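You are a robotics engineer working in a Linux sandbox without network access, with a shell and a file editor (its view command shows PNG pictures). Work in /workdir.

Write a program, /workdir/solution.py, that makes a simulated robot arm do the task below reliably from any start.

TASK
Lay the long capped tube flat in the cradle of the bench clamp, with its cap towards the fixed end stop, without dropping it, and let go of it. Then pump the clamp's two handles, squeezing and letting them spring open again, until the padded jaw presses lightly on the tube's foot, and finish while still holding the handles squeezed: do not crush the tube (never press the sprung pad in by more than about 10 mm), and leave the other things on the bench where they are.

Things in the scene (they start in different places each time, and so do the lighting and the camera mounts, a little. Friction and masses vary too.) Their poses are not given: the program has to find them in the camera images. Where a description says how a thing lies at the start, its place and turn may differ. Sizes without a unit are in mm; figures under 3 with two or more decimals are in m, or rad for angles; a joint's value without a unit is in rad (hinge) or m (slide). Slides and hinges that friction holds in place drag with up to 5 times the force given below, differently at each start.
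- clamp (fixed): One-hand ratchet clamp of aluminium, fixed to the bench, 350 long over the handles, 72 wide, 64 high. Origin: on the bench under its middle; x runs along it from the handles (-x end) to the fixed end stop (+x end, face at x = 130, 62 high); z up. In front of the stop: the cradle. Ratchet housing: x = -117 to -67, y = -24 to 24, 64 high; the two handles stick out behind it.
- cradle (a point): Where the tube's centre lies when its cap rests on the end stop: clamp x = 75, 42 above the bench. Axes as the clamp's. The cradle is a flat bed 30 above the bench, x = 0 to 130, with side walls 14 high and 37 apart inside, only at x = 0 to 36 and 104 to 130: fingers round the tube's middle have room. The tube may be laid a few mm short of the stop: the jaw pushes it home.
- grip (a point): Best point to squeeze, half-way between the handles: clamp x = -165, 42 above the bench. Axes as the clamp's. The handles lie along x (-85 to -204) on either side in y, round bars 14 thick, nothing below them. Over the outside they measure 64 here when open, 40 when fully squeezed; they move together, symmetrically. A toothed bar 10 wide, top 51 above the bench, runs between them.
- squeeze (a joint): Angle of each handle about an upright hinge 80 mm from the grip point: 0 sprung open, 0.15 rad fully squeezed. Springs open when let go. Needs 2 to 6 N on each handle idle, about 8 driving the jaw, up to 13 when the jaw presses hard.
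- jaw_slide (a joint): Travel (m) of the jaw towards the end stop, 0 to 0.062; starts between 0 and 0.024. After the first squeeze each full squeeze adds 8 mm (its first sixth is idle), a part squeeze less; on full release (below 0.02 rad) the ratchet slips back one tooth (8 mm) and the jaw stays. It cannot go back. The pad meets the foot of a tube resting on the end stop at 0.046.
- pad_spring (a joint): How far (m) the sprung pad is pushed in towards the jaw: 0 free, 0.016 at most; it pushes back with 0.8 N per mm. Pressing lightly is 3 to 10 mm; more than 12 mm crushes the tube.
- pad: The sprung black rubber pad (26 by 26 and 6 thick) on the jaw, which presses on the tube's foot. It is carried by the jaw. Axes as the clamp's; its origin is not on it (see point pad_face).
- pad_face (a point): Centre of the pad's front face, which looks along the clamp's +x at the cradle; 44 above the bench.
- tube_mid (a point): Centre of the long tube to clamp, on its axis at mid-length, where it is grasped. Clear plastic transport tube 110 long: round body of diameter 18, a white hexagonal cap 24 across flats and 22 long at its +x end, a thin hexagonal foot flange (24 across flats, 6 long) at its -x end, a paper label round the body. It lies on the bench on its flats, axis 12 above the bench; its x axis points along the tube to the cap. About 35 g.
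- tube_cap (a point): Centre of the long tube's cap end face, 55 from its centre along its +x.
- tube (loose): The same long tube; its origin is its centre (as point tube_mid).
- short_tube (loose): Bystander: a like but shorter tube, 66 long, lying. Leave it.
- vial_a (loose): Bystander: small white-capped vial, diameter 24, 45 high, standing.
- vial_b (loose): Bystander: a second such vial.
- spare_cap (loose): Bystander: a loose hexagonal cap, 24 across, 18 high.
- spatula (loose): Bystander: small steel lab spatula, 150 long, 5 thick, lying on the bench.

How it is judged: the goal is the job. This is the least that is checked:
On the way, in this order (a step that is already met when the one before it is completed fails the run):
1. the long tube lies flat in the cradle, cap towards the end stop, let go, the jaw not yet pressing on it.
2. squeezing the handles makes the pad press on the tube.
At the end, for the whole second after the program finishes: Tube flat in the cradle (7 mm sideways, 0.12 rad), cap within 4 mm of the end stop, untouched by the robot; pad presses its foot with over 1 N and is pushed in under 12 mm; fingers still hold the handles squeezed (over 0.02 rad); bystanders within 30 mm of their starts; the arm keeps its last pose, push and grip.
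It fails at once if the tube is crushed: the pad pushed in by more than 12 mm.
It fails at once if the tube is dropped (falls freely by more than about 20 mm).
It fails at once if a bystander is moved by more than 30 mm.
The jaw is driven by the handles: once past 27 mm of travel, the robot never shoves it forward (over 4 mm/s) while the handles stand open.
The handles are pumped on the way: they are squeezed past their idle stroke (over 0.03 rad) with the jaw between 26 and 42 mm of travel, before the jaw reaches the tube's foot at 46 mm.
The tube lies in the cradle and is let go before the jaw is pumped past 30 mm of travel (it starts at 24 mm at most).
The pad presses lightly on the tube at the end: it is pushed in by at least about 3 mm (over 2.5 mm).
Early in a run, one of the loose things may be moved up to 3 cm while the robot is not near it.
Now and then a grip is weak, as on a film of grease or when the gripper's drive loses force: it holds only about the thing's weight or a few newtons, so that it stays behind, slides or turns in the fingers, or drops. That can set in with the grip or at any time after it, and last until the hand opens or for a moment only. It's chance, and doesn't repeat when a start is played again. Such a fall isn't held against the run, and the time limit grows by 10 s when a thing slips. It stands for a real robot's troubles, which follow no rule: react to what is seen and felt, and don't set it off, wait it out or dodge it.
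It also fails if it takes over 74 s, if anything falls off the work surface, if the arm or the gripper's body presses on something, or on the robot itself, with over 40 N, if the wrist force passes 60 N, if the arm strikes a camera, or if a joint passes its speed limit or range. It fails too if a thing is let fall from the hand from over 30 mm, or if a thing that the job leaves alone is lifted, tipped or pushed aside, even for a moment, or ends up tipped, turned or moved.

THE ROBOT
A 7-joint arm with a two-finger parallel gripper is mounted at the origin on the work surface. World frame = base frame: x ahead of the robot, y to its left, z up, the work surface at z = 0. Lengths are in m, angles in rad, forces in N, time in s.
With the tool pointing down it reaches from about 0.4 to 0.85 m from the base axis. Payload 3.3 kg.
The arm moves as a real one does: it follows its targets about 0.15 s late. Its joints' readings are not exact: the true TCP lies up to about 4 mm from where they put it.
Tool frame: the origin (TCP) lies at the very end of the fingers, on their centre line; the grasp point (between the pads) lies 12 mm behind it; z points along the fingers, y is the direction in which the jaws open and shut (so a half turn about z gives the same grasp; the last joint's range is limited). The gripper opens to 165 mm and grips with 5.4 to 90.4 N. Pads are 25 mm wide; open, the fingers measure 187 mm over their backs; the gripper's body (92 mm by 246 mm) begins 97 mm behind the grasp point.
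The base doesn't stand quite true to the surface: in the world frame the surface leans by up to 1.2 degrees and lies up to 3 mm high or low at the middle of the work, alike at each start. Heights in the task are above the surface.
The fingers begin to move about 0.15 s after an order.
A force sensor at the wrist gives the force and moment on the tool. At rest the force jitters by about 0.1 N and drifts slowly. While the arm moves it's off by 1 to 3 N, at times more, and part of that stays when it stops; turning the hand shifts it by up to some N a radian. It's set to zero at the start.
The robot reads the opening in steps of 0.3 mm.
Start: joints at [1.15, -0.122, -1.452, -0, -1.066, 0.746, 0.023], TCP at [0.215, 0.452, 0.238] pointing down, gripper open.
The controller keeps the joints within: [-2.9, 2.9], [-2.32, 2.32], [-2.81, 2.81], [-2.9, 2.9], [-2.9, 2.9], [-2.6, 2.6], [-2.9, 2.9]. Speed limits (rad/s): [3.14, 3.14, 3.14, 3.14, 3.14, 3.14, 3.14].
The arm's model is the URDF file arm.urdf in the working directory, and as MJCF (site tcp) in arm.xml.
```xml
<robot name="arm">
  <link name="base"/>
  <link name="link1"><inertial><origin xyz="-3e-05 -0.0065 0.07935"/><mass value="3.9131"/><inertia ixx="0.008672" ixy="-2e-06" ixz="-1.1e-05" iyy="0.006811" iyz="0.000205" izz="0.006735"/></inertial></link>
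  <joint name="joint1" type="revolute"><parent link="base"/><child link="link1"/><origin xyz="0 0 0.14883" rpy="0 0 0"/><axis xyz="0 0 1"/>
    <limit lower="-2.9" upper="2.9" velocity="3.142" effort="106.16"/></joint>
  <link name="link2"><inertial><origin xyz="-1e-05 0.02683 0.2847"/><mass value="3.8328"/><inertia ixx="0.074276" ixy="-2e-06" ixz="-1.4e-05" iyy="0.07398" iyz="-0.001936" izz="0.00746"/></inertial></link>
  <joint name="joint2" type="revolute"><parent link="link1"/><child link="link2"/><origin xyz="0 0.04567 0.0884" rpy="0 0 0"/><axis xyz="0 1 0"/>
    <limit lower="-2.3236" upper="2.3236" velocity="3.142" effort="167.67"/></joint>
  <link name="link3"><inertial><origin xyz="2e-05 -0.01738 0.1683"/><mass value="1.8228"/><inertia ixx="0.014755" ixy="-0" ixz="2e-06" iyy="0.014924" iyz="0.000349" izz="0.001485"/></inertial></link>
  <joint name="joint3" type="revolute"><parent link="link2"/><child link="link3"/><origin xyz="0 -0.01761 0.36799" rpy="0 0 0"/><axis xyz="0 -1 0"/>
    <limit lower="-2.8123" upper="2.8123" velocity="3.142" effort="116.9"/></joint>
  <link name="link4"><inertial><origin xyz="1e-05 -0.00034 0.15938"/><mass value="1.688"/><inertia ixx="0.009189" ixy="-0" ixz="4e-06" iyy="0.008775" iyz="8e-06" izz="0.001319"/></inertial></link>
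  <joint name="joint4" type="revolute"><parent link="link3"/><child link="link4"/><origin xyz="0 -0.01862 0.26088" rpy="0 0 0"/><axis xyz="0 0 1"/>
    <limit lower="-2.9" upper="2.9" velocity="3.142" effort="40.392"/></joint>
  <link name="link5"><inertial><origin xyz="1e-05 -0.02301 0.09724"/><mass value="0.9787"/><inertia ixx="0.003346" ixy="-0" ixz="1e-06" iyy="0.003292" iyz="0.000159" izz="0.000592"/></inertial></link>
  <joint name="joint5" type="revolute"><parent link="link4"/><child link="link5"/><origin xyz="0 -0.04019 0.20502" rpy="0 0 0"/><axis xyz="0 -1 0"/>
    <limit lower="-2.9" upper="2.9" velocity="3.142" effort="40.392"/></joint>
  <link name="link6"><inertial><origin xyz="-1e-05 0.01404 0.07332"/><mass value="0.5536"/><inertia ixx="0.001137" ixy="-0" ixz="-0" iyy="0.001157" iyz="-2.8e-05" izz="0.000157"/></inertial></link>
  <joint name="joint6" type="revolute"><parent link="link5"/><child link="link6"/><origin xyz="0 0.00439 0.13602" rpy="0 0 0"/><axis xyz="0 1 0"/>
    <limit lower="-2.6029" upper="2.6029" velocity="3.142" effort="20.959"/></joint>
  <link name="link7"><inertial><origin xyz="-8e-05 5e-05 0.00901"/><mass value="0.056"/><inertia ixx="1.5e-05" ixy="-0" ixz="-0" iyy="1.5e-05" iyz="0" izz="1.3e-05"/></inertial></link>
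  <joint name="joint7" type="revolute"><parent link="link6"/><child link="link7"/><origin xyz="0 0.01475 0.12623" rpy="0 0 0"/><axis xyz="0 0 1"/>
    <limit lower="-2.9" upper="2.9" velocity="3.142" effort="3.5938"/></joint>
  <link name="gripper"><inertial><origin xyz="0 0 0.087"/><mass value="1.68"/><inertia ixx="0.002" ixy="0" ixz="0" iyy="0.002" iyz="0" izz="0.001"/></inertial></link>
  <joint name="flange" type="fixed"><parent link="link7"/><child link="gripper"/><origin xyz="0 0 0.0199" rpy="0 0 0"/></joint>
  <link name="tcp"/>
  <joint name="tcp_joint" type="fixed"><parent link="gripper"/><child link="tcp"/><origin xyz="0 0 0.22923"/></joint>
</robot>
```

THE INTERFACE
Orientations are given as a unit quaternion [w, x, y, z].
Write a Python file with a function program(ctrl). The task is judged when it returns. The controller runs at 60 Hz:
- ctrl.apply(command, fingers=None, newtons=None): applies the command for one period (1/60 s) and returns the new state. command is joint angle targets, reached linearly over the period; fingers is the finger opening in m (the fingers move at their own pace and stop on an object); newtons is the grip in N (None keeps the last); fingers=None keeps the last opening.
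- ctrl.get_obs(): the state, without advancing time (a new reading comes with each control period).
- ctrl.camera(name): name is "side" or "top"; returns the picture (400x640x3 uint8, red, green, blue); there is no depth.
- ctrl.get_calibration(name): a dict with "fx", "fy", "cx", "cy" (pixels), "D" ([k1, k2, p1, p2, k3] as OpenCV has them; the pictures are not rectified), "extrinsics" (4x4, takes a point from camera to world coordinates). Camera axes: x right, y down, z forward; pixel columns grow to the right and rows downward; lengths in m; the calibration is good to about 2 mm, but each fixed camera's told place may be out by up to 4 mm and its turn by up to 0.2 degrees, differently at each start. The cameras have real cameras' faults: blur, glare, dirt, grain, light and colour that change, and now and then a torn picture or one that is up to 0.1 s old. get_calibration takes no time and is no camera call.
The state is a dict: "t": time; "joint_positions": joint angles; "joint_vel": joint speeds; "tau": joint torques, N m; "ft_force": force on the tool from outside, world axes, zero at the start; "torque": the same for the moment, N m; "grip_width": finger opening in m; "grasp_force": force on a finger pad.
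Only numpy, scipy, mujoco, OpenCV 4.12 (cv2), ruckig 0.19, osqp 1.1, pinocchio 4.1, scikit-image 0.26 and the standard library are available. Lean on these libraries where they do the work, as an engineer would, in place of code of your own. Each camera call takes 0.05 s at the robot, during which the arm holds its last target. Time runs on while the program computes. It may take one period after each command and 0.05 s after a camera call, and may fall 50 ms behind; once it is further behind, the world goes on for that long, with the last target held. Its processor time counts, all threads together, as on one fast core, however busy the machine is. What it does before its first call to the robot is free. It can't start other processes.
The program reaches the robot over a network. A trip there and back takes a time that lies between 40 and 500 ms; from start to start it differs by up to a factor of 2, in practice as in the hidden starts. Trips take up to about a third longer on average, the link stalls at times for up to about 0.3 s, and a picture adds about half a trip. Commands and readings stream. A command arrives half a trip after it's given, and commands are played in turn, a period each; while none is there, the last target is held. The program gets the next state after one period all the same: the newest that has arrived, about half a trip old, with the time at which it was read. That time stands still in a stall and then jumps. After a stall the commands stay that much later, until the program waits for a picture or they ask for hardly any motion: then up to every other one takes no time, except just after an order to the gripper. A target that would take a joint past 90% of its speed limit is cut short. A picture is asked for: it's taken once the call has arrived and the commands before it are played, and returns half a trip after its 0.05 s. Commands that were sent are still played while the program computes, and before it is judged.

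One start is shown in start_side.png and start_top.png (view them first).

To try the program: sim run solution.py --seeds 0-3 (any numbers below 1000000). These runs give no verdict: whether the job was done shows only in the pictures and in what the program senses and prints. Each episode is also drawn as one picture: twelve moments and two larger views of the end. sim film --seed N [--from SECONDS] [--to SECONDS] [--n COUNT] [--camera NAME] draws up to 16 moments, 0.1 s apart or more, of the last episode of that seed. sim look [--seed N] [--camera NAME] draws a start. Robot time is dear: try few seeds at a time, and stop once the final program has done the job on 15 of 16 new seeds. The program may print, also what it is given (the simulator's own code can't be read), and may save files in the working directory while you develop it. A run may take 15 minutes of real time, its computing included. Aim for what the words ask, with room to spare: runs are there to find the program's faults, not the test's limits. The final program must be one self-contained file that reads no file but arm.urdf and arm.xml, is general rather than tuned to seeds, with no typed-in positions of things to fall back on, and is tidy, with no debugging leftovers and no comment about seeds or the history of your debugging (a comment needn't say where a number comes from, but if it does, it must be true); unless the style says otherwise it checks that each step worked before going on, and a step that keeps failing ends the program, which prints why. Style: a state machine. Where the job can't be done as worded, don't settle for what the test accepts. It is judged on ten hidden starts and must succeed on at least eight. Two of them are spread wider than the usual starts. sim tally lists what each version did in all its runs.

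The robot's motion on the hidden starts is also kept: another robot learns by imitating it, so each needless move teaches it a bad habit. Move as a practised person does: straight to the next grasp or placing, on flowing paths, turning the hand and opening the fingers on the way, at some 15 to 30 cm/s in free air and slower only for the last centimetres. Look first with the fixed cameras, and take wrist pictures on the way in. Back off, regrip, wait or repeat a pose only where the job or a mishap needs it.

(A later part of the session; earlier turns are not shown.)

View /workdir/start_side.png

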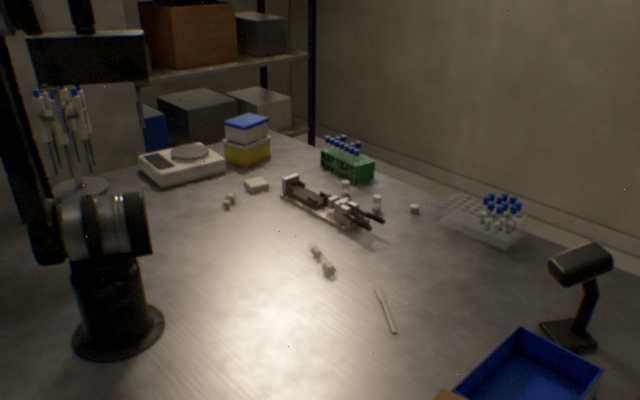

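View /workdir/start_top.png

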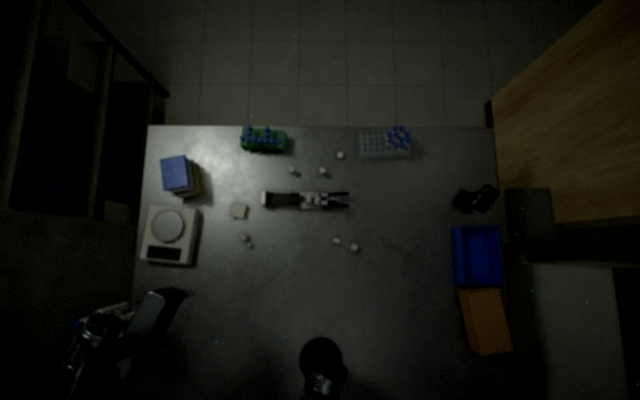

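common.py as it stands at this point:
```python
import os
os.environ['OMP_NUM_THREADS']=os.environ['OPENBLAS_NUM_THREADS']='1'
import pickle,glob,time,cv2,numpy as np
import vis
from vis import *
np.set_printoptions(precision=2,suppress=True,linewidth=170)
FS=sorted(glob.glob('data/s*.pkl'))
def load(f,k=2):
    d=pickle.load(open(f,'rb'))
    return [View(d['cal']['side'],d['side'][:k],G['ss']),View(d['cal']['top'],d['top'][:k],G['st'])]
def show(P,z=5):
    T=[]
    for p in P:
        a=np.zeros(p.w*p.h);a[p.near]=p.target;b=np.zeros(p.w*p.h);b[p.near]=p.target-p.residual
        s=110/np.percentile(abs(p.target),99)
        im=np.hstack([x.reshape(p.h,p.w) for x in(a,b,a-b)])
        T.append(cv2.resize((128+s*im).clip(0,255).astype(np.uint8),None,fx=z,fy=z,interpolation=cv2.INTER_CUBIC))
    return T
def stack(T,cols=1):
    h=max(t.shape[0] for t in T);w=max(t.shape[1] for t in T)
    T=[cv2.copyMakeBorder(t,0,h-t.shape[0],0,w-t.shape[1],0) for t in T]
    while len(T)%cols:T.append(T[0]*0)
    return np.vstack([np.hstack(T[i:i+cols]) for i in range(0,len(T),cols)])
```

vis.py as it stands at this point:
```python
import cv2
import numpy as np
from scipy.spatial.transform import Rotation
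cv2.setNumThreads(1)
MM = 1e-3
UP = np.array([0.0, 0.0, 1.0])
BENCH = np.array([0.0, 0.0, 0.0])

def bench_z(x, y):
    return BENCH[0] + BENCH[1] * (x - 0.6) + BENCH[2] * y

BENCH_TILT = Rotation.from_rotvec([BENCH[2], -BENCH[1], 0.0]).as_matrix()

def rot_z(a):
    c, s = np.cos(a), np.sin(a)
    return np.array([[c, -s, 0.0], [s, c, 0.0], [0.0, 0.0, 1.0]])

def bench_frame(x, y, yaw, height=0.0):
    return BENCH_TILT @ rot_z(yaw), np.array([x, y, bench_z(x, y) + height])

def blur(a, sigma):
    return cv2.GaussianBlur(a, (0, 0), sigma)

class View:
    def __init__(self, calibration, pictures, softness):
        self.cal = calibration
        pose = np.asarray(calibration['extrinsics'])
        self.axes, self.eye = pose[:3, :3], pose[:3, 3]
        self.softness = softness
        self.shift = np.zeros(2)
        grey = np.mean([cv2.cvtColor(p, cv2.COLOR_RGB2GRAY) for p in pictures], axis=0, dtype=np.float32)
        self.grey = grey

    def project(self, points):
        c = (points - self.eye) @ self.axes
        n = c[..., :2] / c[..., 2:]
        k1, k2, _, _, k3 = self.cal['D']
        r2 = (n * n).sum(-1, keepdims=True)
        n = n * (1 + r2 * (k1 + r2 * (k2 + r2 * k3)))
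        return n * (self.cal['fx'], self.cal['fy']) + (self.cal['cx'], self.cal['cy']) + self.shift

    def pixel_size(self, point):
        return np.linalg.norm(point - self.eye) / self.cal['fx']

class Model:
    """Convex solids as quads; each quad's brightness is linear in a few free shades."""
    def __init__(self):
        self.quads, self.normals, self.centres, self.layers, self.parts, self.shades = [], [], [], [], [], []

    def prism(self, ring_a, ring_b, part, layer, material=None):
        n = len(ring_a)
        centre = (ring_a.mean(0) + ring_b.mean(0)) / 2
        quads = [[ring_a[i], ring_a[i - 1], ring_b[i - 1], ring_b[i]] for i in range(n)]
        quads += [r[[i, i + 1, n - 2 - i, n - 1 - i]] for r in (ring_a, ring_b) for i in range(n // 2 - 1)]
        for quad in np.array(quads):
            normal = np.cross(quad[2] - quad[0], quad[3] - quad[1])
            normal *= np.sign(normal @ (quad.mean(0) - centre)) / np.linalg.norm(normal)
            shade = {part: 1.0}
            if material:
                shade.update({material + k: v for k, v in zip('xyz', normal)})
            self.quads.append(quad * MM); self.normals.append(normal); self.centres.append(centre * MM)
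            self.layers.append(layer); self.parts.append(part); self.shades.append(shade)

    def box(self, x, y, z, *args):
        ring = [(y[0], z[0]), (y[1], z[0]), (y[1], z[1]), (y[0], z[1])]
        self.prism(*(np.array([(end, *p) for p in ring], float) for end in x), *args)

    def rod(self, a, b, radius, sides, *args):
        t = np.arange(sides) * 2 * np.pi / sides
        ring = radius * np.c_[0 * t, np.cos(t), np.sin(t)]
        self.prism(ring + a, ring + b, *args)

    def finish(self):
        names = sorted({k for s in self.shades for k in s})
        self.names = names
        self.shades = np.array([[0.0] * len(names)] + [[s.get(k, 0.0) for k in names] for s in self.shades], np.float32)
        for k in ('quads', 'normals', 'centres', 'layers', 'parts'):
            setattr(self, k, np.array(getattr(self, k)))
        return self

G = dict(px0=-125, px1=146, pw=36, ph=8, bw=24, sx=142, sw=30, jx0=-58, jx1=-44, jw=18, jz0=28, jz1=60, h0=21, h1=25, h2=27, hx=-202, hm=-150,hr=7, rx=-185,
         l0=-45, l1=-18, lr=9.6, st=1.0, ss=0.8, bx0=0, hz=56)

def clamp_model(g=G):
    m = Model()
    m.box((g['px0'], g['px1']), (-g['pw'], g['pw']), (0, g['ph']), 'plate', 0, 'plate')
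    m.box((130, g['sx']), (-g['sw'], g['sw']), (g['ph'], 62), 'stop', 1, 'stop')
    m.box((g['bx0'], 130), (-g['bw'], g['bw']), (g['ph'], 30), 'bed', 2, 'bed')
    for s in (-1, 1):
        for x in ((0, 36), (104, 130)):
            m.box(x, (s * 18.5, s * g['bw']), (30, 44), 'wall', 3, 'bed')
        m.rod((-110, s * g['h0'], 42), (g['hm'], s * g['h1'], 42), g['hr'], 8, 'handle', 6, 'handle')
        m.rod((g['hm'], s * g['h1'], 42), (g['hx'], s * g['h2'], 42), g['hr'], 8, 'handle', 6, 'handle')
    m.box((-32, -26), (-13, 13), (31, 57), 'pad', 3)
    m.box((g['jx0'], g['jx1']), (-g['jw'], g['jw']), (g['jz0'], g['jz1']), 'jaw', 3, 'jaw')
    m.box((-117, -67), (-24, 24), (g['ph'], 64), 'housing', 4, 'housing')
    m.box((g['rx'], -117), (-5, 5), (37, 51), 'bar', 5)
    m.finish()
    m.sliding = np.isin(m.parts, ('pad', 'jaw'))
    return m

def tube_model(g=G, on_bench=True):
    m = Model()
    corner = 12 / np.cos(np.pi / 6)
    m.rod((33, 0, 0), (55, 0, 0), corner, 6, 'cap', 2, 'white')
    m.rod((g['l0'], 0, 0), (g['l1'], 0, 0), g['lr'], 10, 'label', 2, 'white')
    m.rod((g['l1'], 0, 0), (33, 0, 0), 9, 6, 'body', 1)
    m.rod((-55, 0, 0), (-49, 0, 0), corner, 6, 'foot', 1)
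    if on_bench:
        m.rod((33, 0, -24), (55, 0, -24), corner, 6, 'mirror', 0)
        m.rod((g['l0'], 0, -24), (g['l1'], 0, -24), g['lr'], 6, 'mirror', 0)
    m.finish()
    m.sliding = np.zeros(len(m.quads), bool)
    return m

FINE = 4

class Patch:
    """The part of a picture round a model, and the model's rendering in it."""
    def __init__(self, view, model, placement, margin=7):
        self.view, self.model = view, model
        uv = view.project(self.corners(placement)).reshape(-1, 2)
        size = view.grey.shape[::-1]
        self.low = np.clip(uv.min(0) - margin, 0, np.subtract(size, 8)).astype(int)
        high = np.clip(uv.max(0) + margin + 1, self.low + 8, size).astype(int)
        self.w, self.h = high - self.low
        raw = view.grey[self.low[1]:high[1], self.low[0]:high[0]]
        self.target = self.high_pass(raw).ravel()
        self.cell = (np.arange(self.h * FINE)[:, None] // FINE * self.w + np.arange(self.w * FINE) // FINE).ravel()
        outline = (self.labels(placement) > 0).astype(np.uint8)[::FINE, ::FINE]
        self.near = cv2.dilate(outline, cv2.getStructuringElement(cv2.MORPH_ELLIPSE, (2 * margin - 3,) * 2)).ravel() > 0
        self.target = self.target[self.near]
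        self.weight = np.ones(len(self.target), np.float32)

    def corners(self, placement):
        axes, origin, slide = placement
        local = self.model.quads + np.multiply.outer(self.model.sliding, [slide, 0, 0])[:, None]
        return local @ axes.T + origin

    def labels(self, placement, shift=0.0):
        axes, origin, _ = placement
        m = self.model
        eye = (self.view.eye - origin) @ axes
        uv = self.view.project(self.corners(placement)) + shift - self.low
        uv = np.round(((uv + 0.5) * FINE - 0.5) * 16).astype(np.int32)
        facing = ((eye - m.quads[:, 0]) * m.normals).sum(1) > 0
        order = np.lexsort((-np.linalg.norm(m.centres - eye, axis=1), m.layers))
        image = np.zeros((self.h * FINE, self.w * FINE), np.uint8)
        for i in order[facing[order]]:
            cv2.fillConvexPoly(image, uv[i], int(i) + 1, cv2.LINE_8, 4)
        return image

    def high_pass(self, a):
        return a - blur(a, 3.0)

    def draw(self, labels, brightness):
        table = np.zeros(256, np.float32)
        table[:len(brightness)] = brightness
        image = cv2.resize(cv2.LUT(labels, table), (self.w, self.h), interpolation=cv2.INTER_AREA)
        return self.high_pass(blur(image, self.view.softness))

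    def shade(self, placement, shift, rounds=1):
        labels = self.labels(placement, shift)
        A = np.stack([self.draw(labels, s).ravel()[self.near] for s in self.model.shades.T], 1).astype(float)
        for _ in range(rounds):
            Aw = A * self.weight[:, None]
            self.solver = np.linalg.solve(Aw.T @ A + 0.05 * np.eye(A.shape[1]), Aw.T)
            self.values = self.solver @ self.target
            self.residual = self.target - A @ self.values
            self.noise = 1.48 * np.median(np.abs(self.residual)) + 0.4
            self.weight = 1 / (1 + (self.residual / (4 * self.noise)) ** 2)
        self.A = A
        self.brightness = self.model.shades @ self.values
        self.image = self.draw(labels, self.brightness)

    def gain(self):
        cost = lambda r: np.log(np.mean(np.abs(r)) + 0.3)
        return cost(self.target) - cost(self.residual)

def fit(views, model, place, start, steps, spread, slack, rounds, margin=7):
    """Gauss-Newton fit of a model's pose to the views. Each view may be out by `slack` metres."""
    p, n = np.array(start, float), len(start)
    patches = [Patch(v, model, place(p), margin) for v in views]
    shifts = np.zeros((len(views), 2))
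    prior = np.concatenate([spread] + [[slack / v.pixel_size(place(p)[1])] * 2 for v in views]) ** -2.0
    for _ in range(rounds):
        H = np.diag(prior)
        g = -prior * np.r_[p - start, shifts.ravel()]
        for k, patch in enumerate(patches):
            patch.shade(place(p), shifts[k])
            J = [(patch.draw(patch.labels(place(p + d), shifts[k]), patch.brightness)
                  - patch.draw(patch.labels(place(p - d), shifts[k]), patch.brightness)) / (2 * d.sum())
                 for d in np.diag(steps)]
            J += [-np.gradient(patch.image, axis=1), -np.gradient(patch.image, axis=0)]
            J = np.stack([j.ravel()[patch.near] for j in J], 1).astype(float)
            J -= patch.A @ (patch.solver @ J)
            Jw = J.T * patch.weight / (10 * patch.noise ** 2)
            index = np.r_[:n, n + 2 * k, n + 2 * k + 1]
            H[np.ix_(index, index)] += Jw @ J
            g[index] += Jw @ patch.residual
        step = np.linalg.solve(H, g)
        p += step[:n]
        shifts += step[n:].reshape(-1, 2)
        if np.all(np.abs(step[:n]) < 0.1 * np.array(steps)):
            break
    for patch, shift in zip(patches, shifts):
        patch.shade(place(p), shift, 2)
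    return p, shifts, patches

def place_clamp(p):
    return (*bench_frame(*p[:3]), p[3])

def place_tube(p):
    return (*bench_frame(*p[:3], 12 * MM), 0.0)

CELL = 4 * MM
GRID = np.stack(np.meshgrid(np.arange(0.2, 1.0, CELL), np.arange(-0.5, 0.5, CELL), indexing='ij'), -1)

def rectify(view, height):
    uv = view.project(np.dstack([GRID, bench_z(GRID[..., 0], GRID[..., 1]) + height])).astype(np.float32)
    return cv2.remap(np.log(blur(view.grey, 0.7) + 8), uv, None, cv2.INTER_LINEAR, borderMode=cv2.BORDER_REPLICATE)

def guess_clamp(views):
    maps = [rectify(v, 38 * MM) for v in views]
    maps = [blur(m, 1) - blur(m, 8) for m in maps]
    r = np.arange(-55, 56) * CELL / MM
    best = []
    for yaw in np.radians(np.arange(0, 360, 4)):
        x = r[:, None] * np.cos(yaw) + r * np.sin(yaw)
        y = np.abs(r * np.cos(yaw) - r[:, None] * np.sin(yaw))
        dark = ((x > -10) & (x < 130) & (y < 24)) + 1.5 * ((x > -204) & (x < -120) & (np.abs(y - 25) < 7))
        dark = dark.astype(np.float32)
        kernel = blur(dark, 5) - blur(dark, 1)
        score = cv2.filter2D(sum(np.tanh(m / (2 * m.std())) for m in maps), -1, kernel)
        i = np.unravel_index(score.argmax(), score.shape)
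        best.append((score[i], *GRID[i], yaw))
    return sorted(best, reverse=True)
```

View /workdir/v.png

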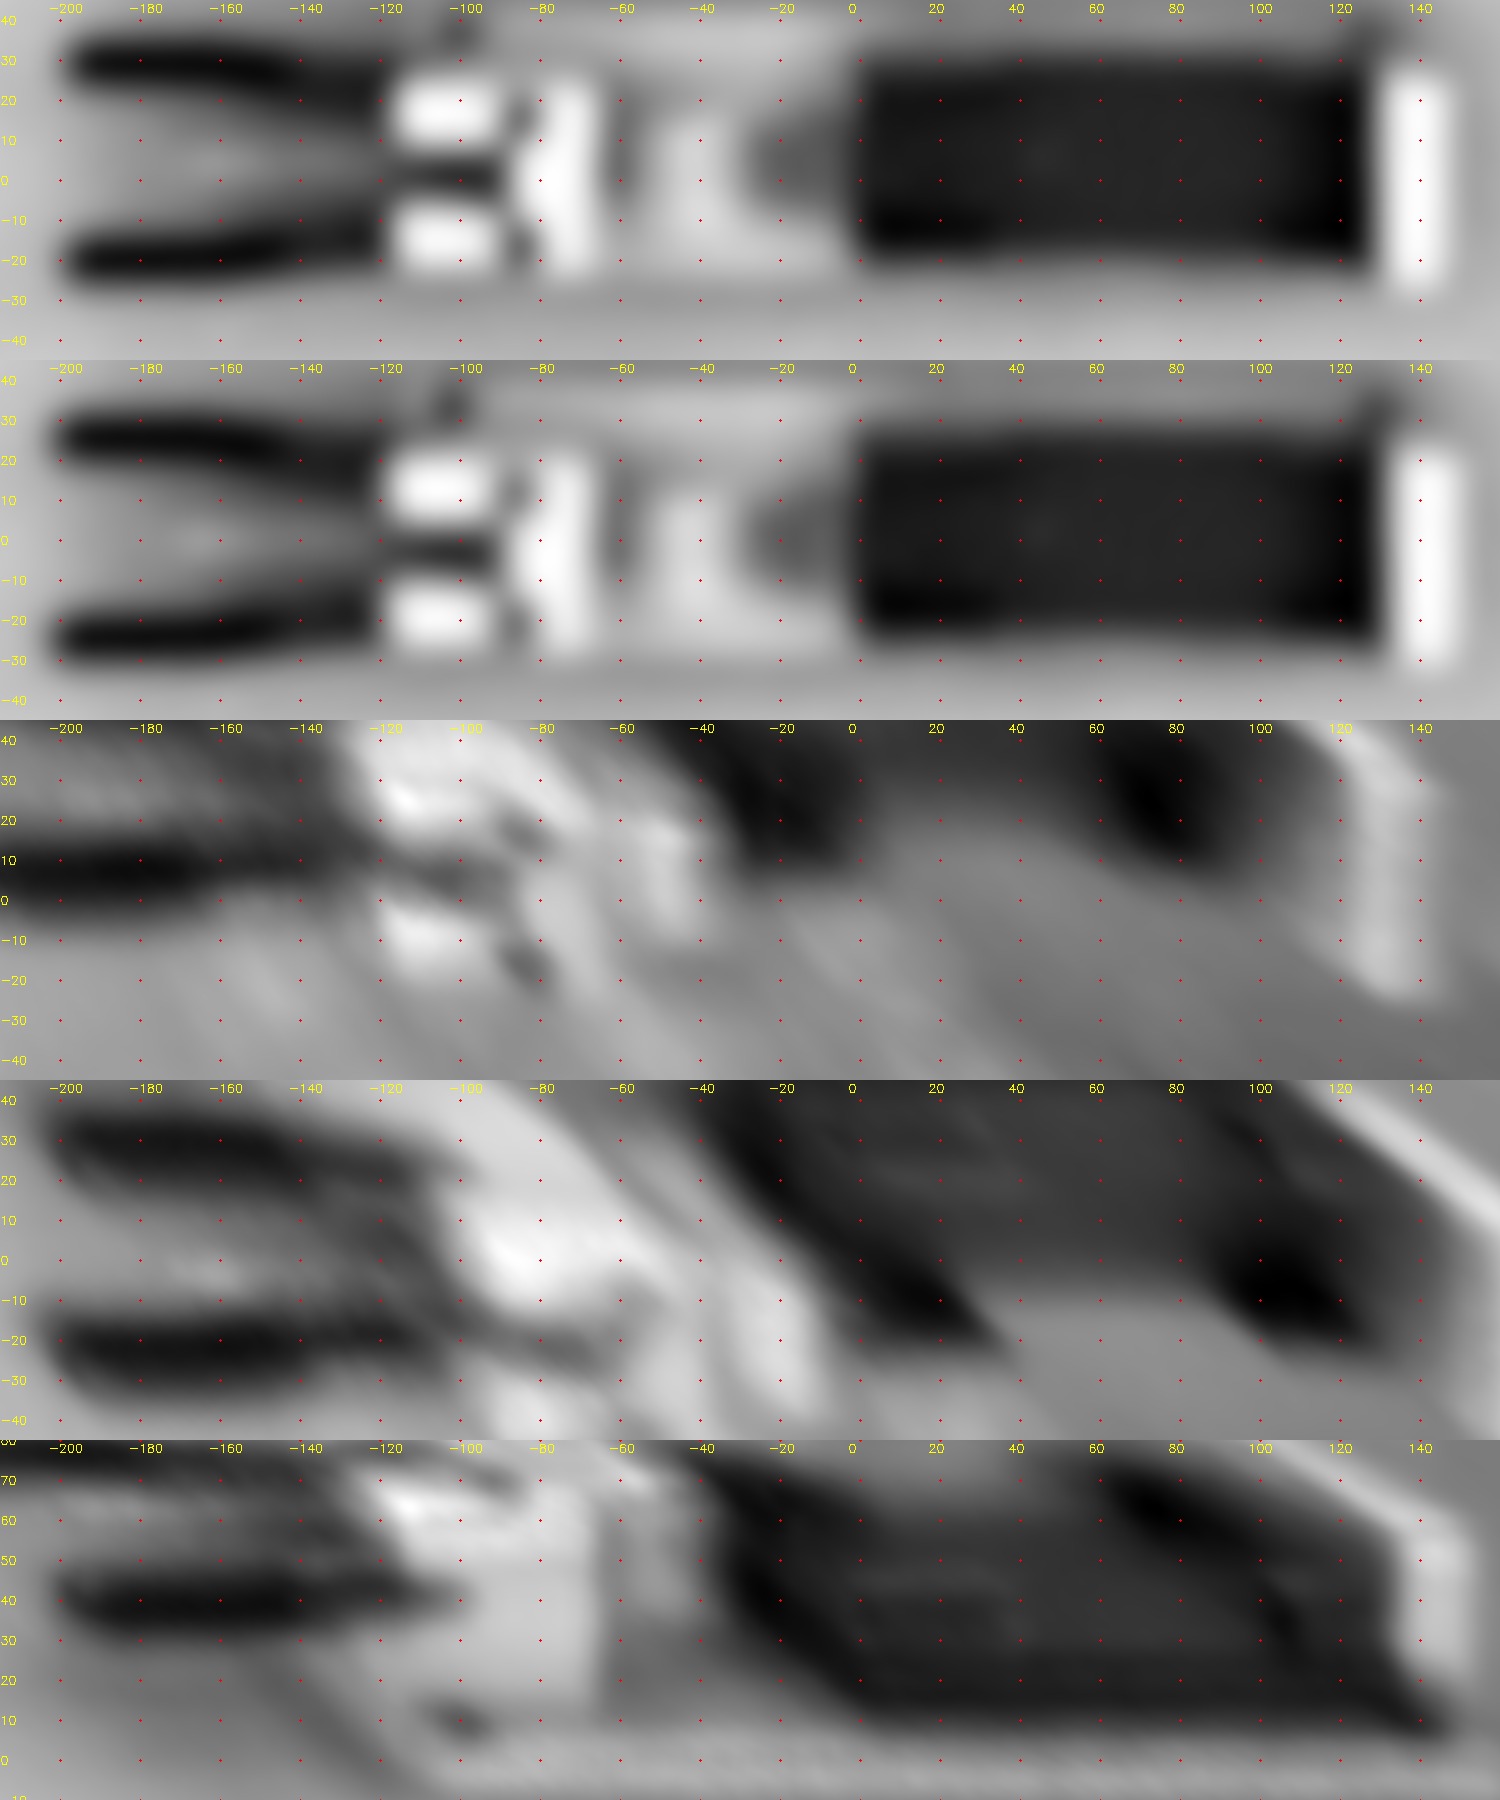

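```bash
cd /workdir; python - <<'E'
s=open('vis.py').read()
a=s.index('G = dict');b=s.index('def tube_model')
s=s[:a]+'''G = dict(px0=-118, px1=146, pw=36, ph=8, bw=23, sx=146, sw=27, sz=18, jx0=-60, jx1=-46, jw=16, jz0=28, jz1=58, h0=19, hm=-150, hx=-202, rx=-180, kx=-90, kw=6, cz=52, hb=-105,
         scx=-102, scy=29, pvy=16, ew=22, l0=-45, l1=-18, lr=9.6, st=1.0, ss=0.8)

def clamp_model(g=G):
    m = Model()
    m.box((g['px0'], g['px1']), (-g['pw'], g['pw']), (0, g['ph']), 'plate', 0, 'plate')
    m.box((130, g['sx']), (-g['ew'], g['ew']), (g['ph'], g['sz']), 'bed', 1, 'bed')
    m.box((130, g['sx']), (-g['sw'], g['sw']), (g['sz'], 62), 'stop', 2, 'stop')
    m.box((0, 130), (-g['bw'], g['bw']), (g['ph'], 30), 'bed', 3, 'bed')
    m.box((-32, -26), (-13, 13), (31, 57), 'pad', 4)
    m.box((g['jx0'], g['jx1']), (-g['jw'], g['jw']), (g['jz0'], g['jz1']), 'jaw', 4, 'jaw')
    m.box((g['hb'], -67), (-24, 24), (g['ph'], 64), 'housing', 5, 'housing')
    m.box((g['rx'], g['hb']), (-5, 5), (37, 51), 'bar', 6)
    m.box((-117, g['kx']), (-g['kw'], g['kw']), (63, 64), 'slot', 7)
    for s in (-1, 1):
        for x in ((0, 36), (104, 130)):
            m.box(x, (s * 18.5, s * g['bw']), (30, 44), 'wall', 4, 'bed')
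        m.rod((g['hb'], s * g['h0'], 42), (g['hm'], s * 25, 42), 6, 6, 'lever', 6, 'handle')
        m.rod((g['hm'], s * 25, 42), (g['hx'], s * 25, 42), 7.3, 8, 'handle', 6, 'handle')
        m.box((-117, g['kx']), (s * g['kw'], s * 24), (g['cz'], 64), 'cheek', 7, 'housing')
        m.box((-88.5, -81.5), (s * g['pvy'] - 3.5, s * g['pvy'] + 3.5), (64, 65), 'pivot', 8)
        m.box((g['scx'] - 3.5, g['scx'] + 3.5), (s * g['scy'] - 3.5, s * g['scy'] + 3.5), (g['ph'], g['ph'] + 1), 'screw', 1)
    m.finish()
    m.sliding = np.isin(m.parts, ('pad', 'jaw'))
    return m

'''+s[b:]
open('vis.py','w').write(s)
E
cat > opt.py <<'E'
from common import *
from multiprocessing import Pool
import json
C=pickle.load(open('clamp.pkl','rb'))
keys=[k for k in G if k not in('l0','l1','lr')]
def job(a):
    f,g,(p,sh)=a
    V=load(f,4);V[0].softness=g['ss'];V[1].softness=g['st']
    p,sh,P=fit(V,clamp_model(g),place_clamp,p,[.002,.002,.015,.002],[.05,.05,.3,.05],.003,10)
    def cost(g2):
        M=clamp_model(g2);V[0].softness=g2['ss'];V[1].softness=g2['st'];c=0
        for x,s in zip(P,sh):
            w=x.weight;x.model=M;x.shade(place_clamp(p),s);x.weight=w;c+=x.gain()
        return c
    c0=cost(g);D={}
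    for k in keys:
        h=.1 if k in('st','ss') else 1.5
        D[k]=(cost({**g,k:g[k]-h})-c0,cost({**g,k:g[k]+h})-c0)
    return p,sh,c0,D
g=dict(G)
with Pool(4) as pool:
  for it in range(7):
    R=pool.map(job,[(f,g,C[f]) for f in FS])
    for f,r in zip(FS,R):C[f]=r[:2]
    for k in keys:
        h=.1 if k in('st','ss') else 1.5
        a,b=np.mean([r[3][k] for r in R],0)
        g[k]=round(float(g[k]+h*np.clip((b-a)/2/max(-(a+b),2e-4)*.7,-1.3,1.3)),2)
    print(np.mean([r[2] for r in R]),g,flush=True)
pickle.dump(C,open('clamp.pkl','wb'))
S=np.array([r[1].ravel() for r in R]);print(S.mean(0),S.std(0),np.sort([r[0][3]*1e3 for r in R]))
E
time python opt.py
```

```text
1.1026446905917302 {'px0': -116.05, 'px1': 146.23, 'pw': 36.01, 'ph': 8.23, 'bw': 24.95, 'sx': 145.17, 'sw': 26.75, 'sz': 19.95, 'jx0': -60.58, 'jx1': -46.01, 'jw': 15.65, 'jz0': 27.59, 'jz1': 59.16, 'h0': 18.56, 'hm': -151.95, 'hx': -201.61, 'rx': -178.05, 'kx': -88.94, 'kw': 5.73, 'cz': 52.8, 'hb': -105.56, 'scx': -103.95, 'scy': 27.05, 'pvy': 16.18, 'ew': 23.95, 'l0': -45, 'l1': -18, 'lr': 9.6, 'st': 1.05, 'ss': 0.93}
1.1822198193358078 {'px0': -115.4, 'px1': 145.55, 'pw': 35.86, 'ph': 8.47, 'bw': 25.76, 'sx': 144.81, 'sw': 26.77, 'sz': 21.9, 'jx0': -60.81, 'jx1': -46.14, 'jw': 15.28, 'jz0': 27.1, 'jz1': 59.95, 'h0': 18.37, 'hm': -152.19, 'hx': -201.36, 'rx': -176.1, 'kx': -88.37, 'kw': 5.54, 'cz': 54.17, 'hb': -105.69, 'scx': -105.27, 'scy': 25.1, 'pvy': 16.22, 'ew': 25.9, 'l0': -45, 'l1': -18, 'lr': 9.6, 'st': 1.08, 'ss': 1.06}
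1.2141318506531509 {'px0': -115.25, 'px1': 144.1, 'pw': 35.71, 'ph': 8.74, 'bw': 26.14, 'sx': 144.48, 'sw': 26.62, 'sz': 23.85, 'jx0': -60.87, 'jx1': -46.24, 'jw': 14.88, 'jz0': 27.1, 'jz1': 60.63, 'h0': 18.22, 'hm': -153.68, 'hx': -201.31, 'rx': -174.15, 'kx': -88.17, 'kw': 5.34, 'cz': 56.12, 'hb': -105.79, 'scx': -105.44, 'scy': 24.81, 'pvy': 16.25, 'ew': 27.85, 'l0': -45, 'l1': -18, 'lr': 9.6, 'st': 1.11, 'ss': 1.12}
1.2282580038743183 {'px0': -115.07, 'px1': 143.83, 'pw': 35.47, 'ph': 9.2, 'bw': 26.38, 'sx': 144.21, 'sw': 26.62, 'sz': 23.61, 'jx0': -60.86, 'jx1': -46.34, 'jw': 14.72, 'jz0': 26.96, 'jz1': 60.9, 'h0': 18.07, 'hm': -152.5, 'hx': -201.33, 'rx': -172.2, 'kx': -88.02, 'kw': 5.14, 'cz': 56.22, 'hb': -106.05, 'scx': -105.49, 'scy': 24.83, 'pvy': 16.23, 'ew': 29.12, 'l0': -45, 'l1': -18, 'lr': 9.6, 'st': 1.13, 'ss': 1.15}
1.236186506764808 {'px0': -114.58, 'px1': 144.36, 'pw': 35.28, 'ph': 9.59, 'bw': 26.56, 'sx': 143.96, 'sw': 26.49, 'sz': 23.92, 'jx0': -60.85, 'jx1': -46.44, 'jw': 14.55, 'jz0': 27.38, 'jz1': 61.05, 'h0': 18.25, 'hm': -151.51, 'hx': -201.31, 'rx': -170.63, 'kx': -87.99, 'kw': 5.02, 'cz': 56.25, 'hb': -106.43, 'scx': -105.61, 'scy': 24.85, 'pvy': 16.21, 'ew': 29.32, 'l0': -45, 'l1': -18, 'lr': 9.6, 'st': 1.14, 'ss': 1.15}
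1.2366201927839087 {'px0': -114.06, 'px1': 144.43, 'pw': 35.16, 'ph': 9.97, 'bw': 26.56, 'sx': 143.81, 'sw': 26.42, 'sz': 23.78, 'jx0': -60.93, 'jx1': -46.53, 'jw': 14.46, 'jz0': 27.57, 'jz1': 61.1, 'h0': 18.27, 'hm': -152.12, 'hx': -201.27, 'rx': -169.18, 'kx': -87.97, 'kw': 4.87, 'cz': 56.41, 'hb': -106.72, 'scx': -105.66, 'scy': 24.83, 'pvy': 16.21, 'ew': 29.35, 'l0': -45, 'l1': -18, 'lr': 9.6, 'st': 1.14, 'ss': 1.15}
1.2401827358465483 {'px0': -112.11, 'px1': 146.38, 'pw': 35.08, 'ph': 10.27, 'bw': 26.65, 'sx': 143.77, 'sw': 26.27, 'sz': 23.96, 'jx0': -60.86, 'jx1': -46.55, 'jw': 14.36, 'jz0': 27.75, 'jz1': 61.23, 'h0': 18.04, 'hm': -152.83, 'hx': -201.21, 'rx': -168.13, 'kx': -87.94, 'kw': 4.87, 'cz': 56.7, 'hb': -108.2, 'scx': -105.72, 'scy': 24.94, 'pvy': 16.2, 'ew': 29.44, 'l0': -45, 'l1': -18, 'lr': 9.6, 'st': 1.15, 'ss': 1.15}
[-0.18  0.44  0.46  0.56] [1.14 1.16 0.63 0.86] [-0.28  3.8   5.56  6.78  7.75  7.77  9.99 10.05 11.92 12.37 13.58 14.51 14.8  14.85 15.13 15.81 15.99 18.84 20.06 21.02 21.38 22.59 23.7  24.52]

real	1m2.804s
user	3m59.245s
sys	0m4.823s
```

```bash
cd /workdir; python - <<'E'
s=open('vis.py').read()
a=s.index('G = dict');b=s.index('def clamp_model')
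s=s[:a]+'''G = dict(px0=-114, px1=145, pw=35.5, ph=10, bw=26.5, sx=144, sw=26.5, sz=24, jx0=-61, jx1=-46.5, jw=14.5, jz0=27.5, jz1=61, h0=18, hm=-152, hx=-201, rx=-168, kx=-88, kw=5, cz=56, hb=-107,
         scx=-106, scy=25, pvy=16, ew=29, l0=-45, l1=-18, lr=9.6, st=1.15, ss=1.15)

'''+s[b:]
s+='''

def guess_tubes(views, allowed, count):
    blobs = []
    for v in views:
        size = 7 * MM / v.pixel_size(np.array([0.55, 0, 0]))
        log = np.log(v.grey + 8)
        response = blur(log, size * 0.8) - blur(log, size * 1.6)
        uv = v.project(np.dstack([GRID, bench_z(GRID[..., 0], GRID[..., 1]) + 12 * MM])).astype(np.float32)
        m = cv2.remap(response, uv, None, cv2.INTER_LINEAR)
        blobs.append(np.arcsinh(m / (4 * np.median(np.abs(m[allowed])) + 1e-3)))
    yaws = np.radians(np.arange(0, 180, 7.5))
    scores = []
    for yaw in yaws:
        def at(m, x, y=0):
            d = rot_z(yaw)[:2, :2] @ (x, y) * MM / CELL
            return cv2.warpAffine(m, np.array([[1, 0, -d[1]], [0, 1, -d[0]]]), m.shape[::-1])
        score = 0
        for m in blobs:
            a, b = at(m, 38), at(m, -38)
            size = np.abs(m)
            around = sum(at(size, *d) for d in ((0, 40), (0, -40), (80, 0), (-80, 0))) / 4
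            score = score + np.maximum(0, np.minimum(abs(a), abs(b)) + 0.25 * abs(a + b) - 0.7 * around)
        scores.append(score * allowed)
    scores = np.array(scores)
    best, turn = scores.max(0), scores.argmax(0)
    out = []
    for _ in range(count):
        i = np.unravel_index(best.argmax(), best.shape)
        out.append((*GRID[i], yaws[turn[i]], best[i]))
        cv2.circle(best, (int(i[1]), int(i[0])), 4, 0, -1)
    return out
'''
open('vis.py','w').write(s)
E
cat > t3.py <<'E'
from common import *
C=pickle.load(open('clamp.pkl','rb'));M=tube_model();T=[];out={}
for f in FS:
    V=load(f);c,sh=C[f]
    for v,s in zip(V,sh):v.shift=s
    loc=(GRID-c[:2])@rot_z(c[2])[:2,:2]/MM
    r=np.linalg.norm(GRID,axis=-1)
    allowed=(r>.33)&(r<.87)&~((loc[...,0]>-215)&(loc[...,0]<160)&(abs(loc[...,1])<48))
    t=time.time();g=guess_tubes(V,allowed,8);t1=time.time();R=[]
    for k,(x,y,a,s) in enumerate(g):
        for fl in(0,np.pi):
            a2=a+fl
            p,s2,P=fit(V,M,place_tube,[x-.006*np.cos(a2),y-.006*np.sin(a2),a2],[.0015,.0015,.04],[.02,.02,.3],.001,6)
            R.append((sum(x.gain() for x in P),k,s,p,P,s2))
    R.sort(key=lambda r:-r[0]);b=R[0];out[f]=b[3]
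    fl=max(r[0] for r in R if np.cos(r[3][2]-b[3][2])<0 and np.linalg.norm(r[3][:2]-b[3][:2])<.03)
    ot=max(r[0] for r in R if np.linalg.norm(r[3][:2]-b[3][:2])>.03)
    print(f[-7:-4],'rank',b[1],'%.1f/%.1f gain %.2f flip %.2f other %.2f'%(b[2],g[0][3],b[0],fl,ot),b[3]*[1e3,1e3,57.3],np.array([x.gain() for x in b[4]]),b[5].ravel(),((b[3][:2]-c[:2])@rot_z(c[2])[:2,:2]/MM).round(),'%.2f %.2f'%(t1-t,time.time()-t1))
    T+=show(b[4],3)
cv2.imwrite('v.png',stack(T,4));pickle.dump(out,open('tube.pkl','wb'))
E
python t3.py
```

View /workdir/v.png

```text
s00 rank 0 7.5/7.5 gain 1.26 flip 1.07 other 0.72 [550.64 161.84  51.89] [0.48 0.78] [-0.27 -0.31  0.2  -0.06] [195. 128.] 0.09 0.45
s01 rank 0 7.1/7.1 gain 1.34 flip 0.98 other 0.75 [519.01 120.29   8.87] [0.48 0.86] [-0.23  1.18 -0.12 -0.33] [ 19. 135.] 0.13 0.48
s02 rank 1 5.7/6.0 gain 0.54 flip 0.52 other 0.50 [463.72  43.93  59.49] [0.37 0.17] [-0.15  0.24  0.05 -0.11] [-16. 238.] 0.08 0.38
s03 rank 0 7.5/7.5 gain 1.60 flip 1.44 other 0.73 [502.1  -30.69 220.66] [0.87 0.73] [ 0.11  0.53 -0.12 -0.13] [-59. 141.] 0.08 0.40
s04 rank 0 7.8/7.8 gain 1.89 flip 1.27 other 1.05 [506.03  19.77  97.6 ] [0.99 0.9 ] [-0.2   0.2   0.08 -0.14] [ 67. 113.] 0.08 0.37
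s05 rank 0 7.3/7.3 gain 1.66 flip 1.10 other 0.88 [424.    89.88 326.28] [0.85 0.81] [ 0.39 -0.41 -0.08  0.17] [-40. 157.] 0.08 0.39
s06 rank 4 5.6/6.3 gain 1.12 flip 0.82 other 0.58 [539.01  36.36  32.78] [0.49 0.63] [-0.05  0.43 -0.09 -0.11] [-64. 154.] 0.08 0.39
s07 rank 1 6.9/7.4 gain 1.45 flip 1.25 other 0.54 [ 508.43 -155.91  121.62] [0.38 1.07] [ 0.09 -0.61  0.09  0.33] [-304.   78.] 0.08 0.39
s08 rank 0 7.1/7.1 gain 1.66 flip 1.00 other 0.47 [492.31 108.21 264.58] [1.07 0.59] [ 0.14  0.39 -0.21  0.07] [114. 167.] 0.09 0.40
s09 rank 7 4.4/5.3 gain 0.85 flip 0.84 other 0.59 [522.94 496.47 173.42] [0.24 0.61] [-0.16 -0.23  0.08 -0.05] [587.  -8.] 0.08 0.41
s10 rank 0 7.3/7.3 gain 1.59 flip 1.04 other 1.04 [468.79 148.93 191.34] [0.88 0.71] [ 0.   -0.1   0.05 -0.05] [231. 169.] 0.09 0.42
s11 rank 4 5.1/6.7 gain 1.07 flip 0.62 other 0.88 [ 420.33 -156.17  351.75] [0.83 0.24] [ 0.37  0.97 -0.33 -0.13] [-153.  165.] 0.09 0.44
s12 rank 0 7.5/7.5 gain 1.57 flip 1.04 other 0.98 [530.99 129.72 163.78] [0.81 0.76] [-0.16  0.67 -0.26 -0.13] [ 45. 127.] 0.09 0.43
s13 rank 7 4.6/5.2 gain 0.76 flip 0.71 other 0.74 [409.21 480.25 354.91] [0.54 0.22] [ 0.3   1.2  -0.29 -0.07] [497. 268.] 0.08 0.42
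s14 rank 0 7.3/7.3 gain 1.80 flip 1.04 other 0.54 [515.82 125.29  11.13] [0.8 1. ] [ 0.37  0.33 -0.31  0.12] [105. 133.] 0.09 0.39
s15 rank 0 6.8/6.8 gain 1.28 flip 0.74 other 0.81 [545.07 144.48 223.85] [0.69 0.59] [ 0.25  0.81 -0.41  0.01] [116. 121.] 0.08 0.39
s16 rank 0 7.6/7.6 gain 2.14 flip 1.36 other 1.19 [524.87 214.64 103.84] [1.08 1.06] [-0.15 -0.2   0.04  0.06] [312.  86.] 0.08 0.36
s17 rank 0 6.9/6.9 gain 1.62 flip 1.04 other 0.89 [470.44  35.67 337.04] [0.74 0.88] [ 0.13 -0.27 -0.1   0.18] [ -9. 169.] 0.08 0.40
s18 rank 4 5.5/7.0 gain 1.48 flip 1.09 other 0.86 [494.23 113.71 350.48] [0.71 0.77] [-0.21  1.03 -0.09 -0.52] [ 13. 174.] 0.08 0.41
s19 rank 0 8.2/8.2 gain 2.02 flip 1.29 other 0.94 [539.75 181.21  55.62] [1.21 0.81] [ 0.14 -0.01  0.07  0.15] [100. 111.] 0.08 0.39
s20 rank 1 6.7/6.8 gain 1.67 flip 1.05 other 0.85 [ 435.89 -109.06  211.13] [1.02 0.65] [-0.03  0.75 -0.18 -0.22] [-15. 214.] 0.08 0.40
s21 rank 0 8.4/8.4 gain 1.47 flip 0.97 other 0.63 [489.12 -36.46 309.29] [0.69 0.78] [ 0.06  2.39 -0.38 -0.24] [-60. 151.] 0.09 0.44
s22 rank 7 5.4/6.8 gain 0.72 flip 0.66 other 0.63 [836.87 220.26 267.73] [0.05 0.67] [-0.04 -0.   -0.01  0.02] [ 118. -154.] 0.09 0.41
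s23 rank 0 7.3/7.3 gain 1.47 flip 0.89 other 0.45 [453.56  39.3   98.16] [0.67 0.8 ] [-0.12  0.23 -0.24  0.12] [ 67. 228.] 0.08 0.41
```

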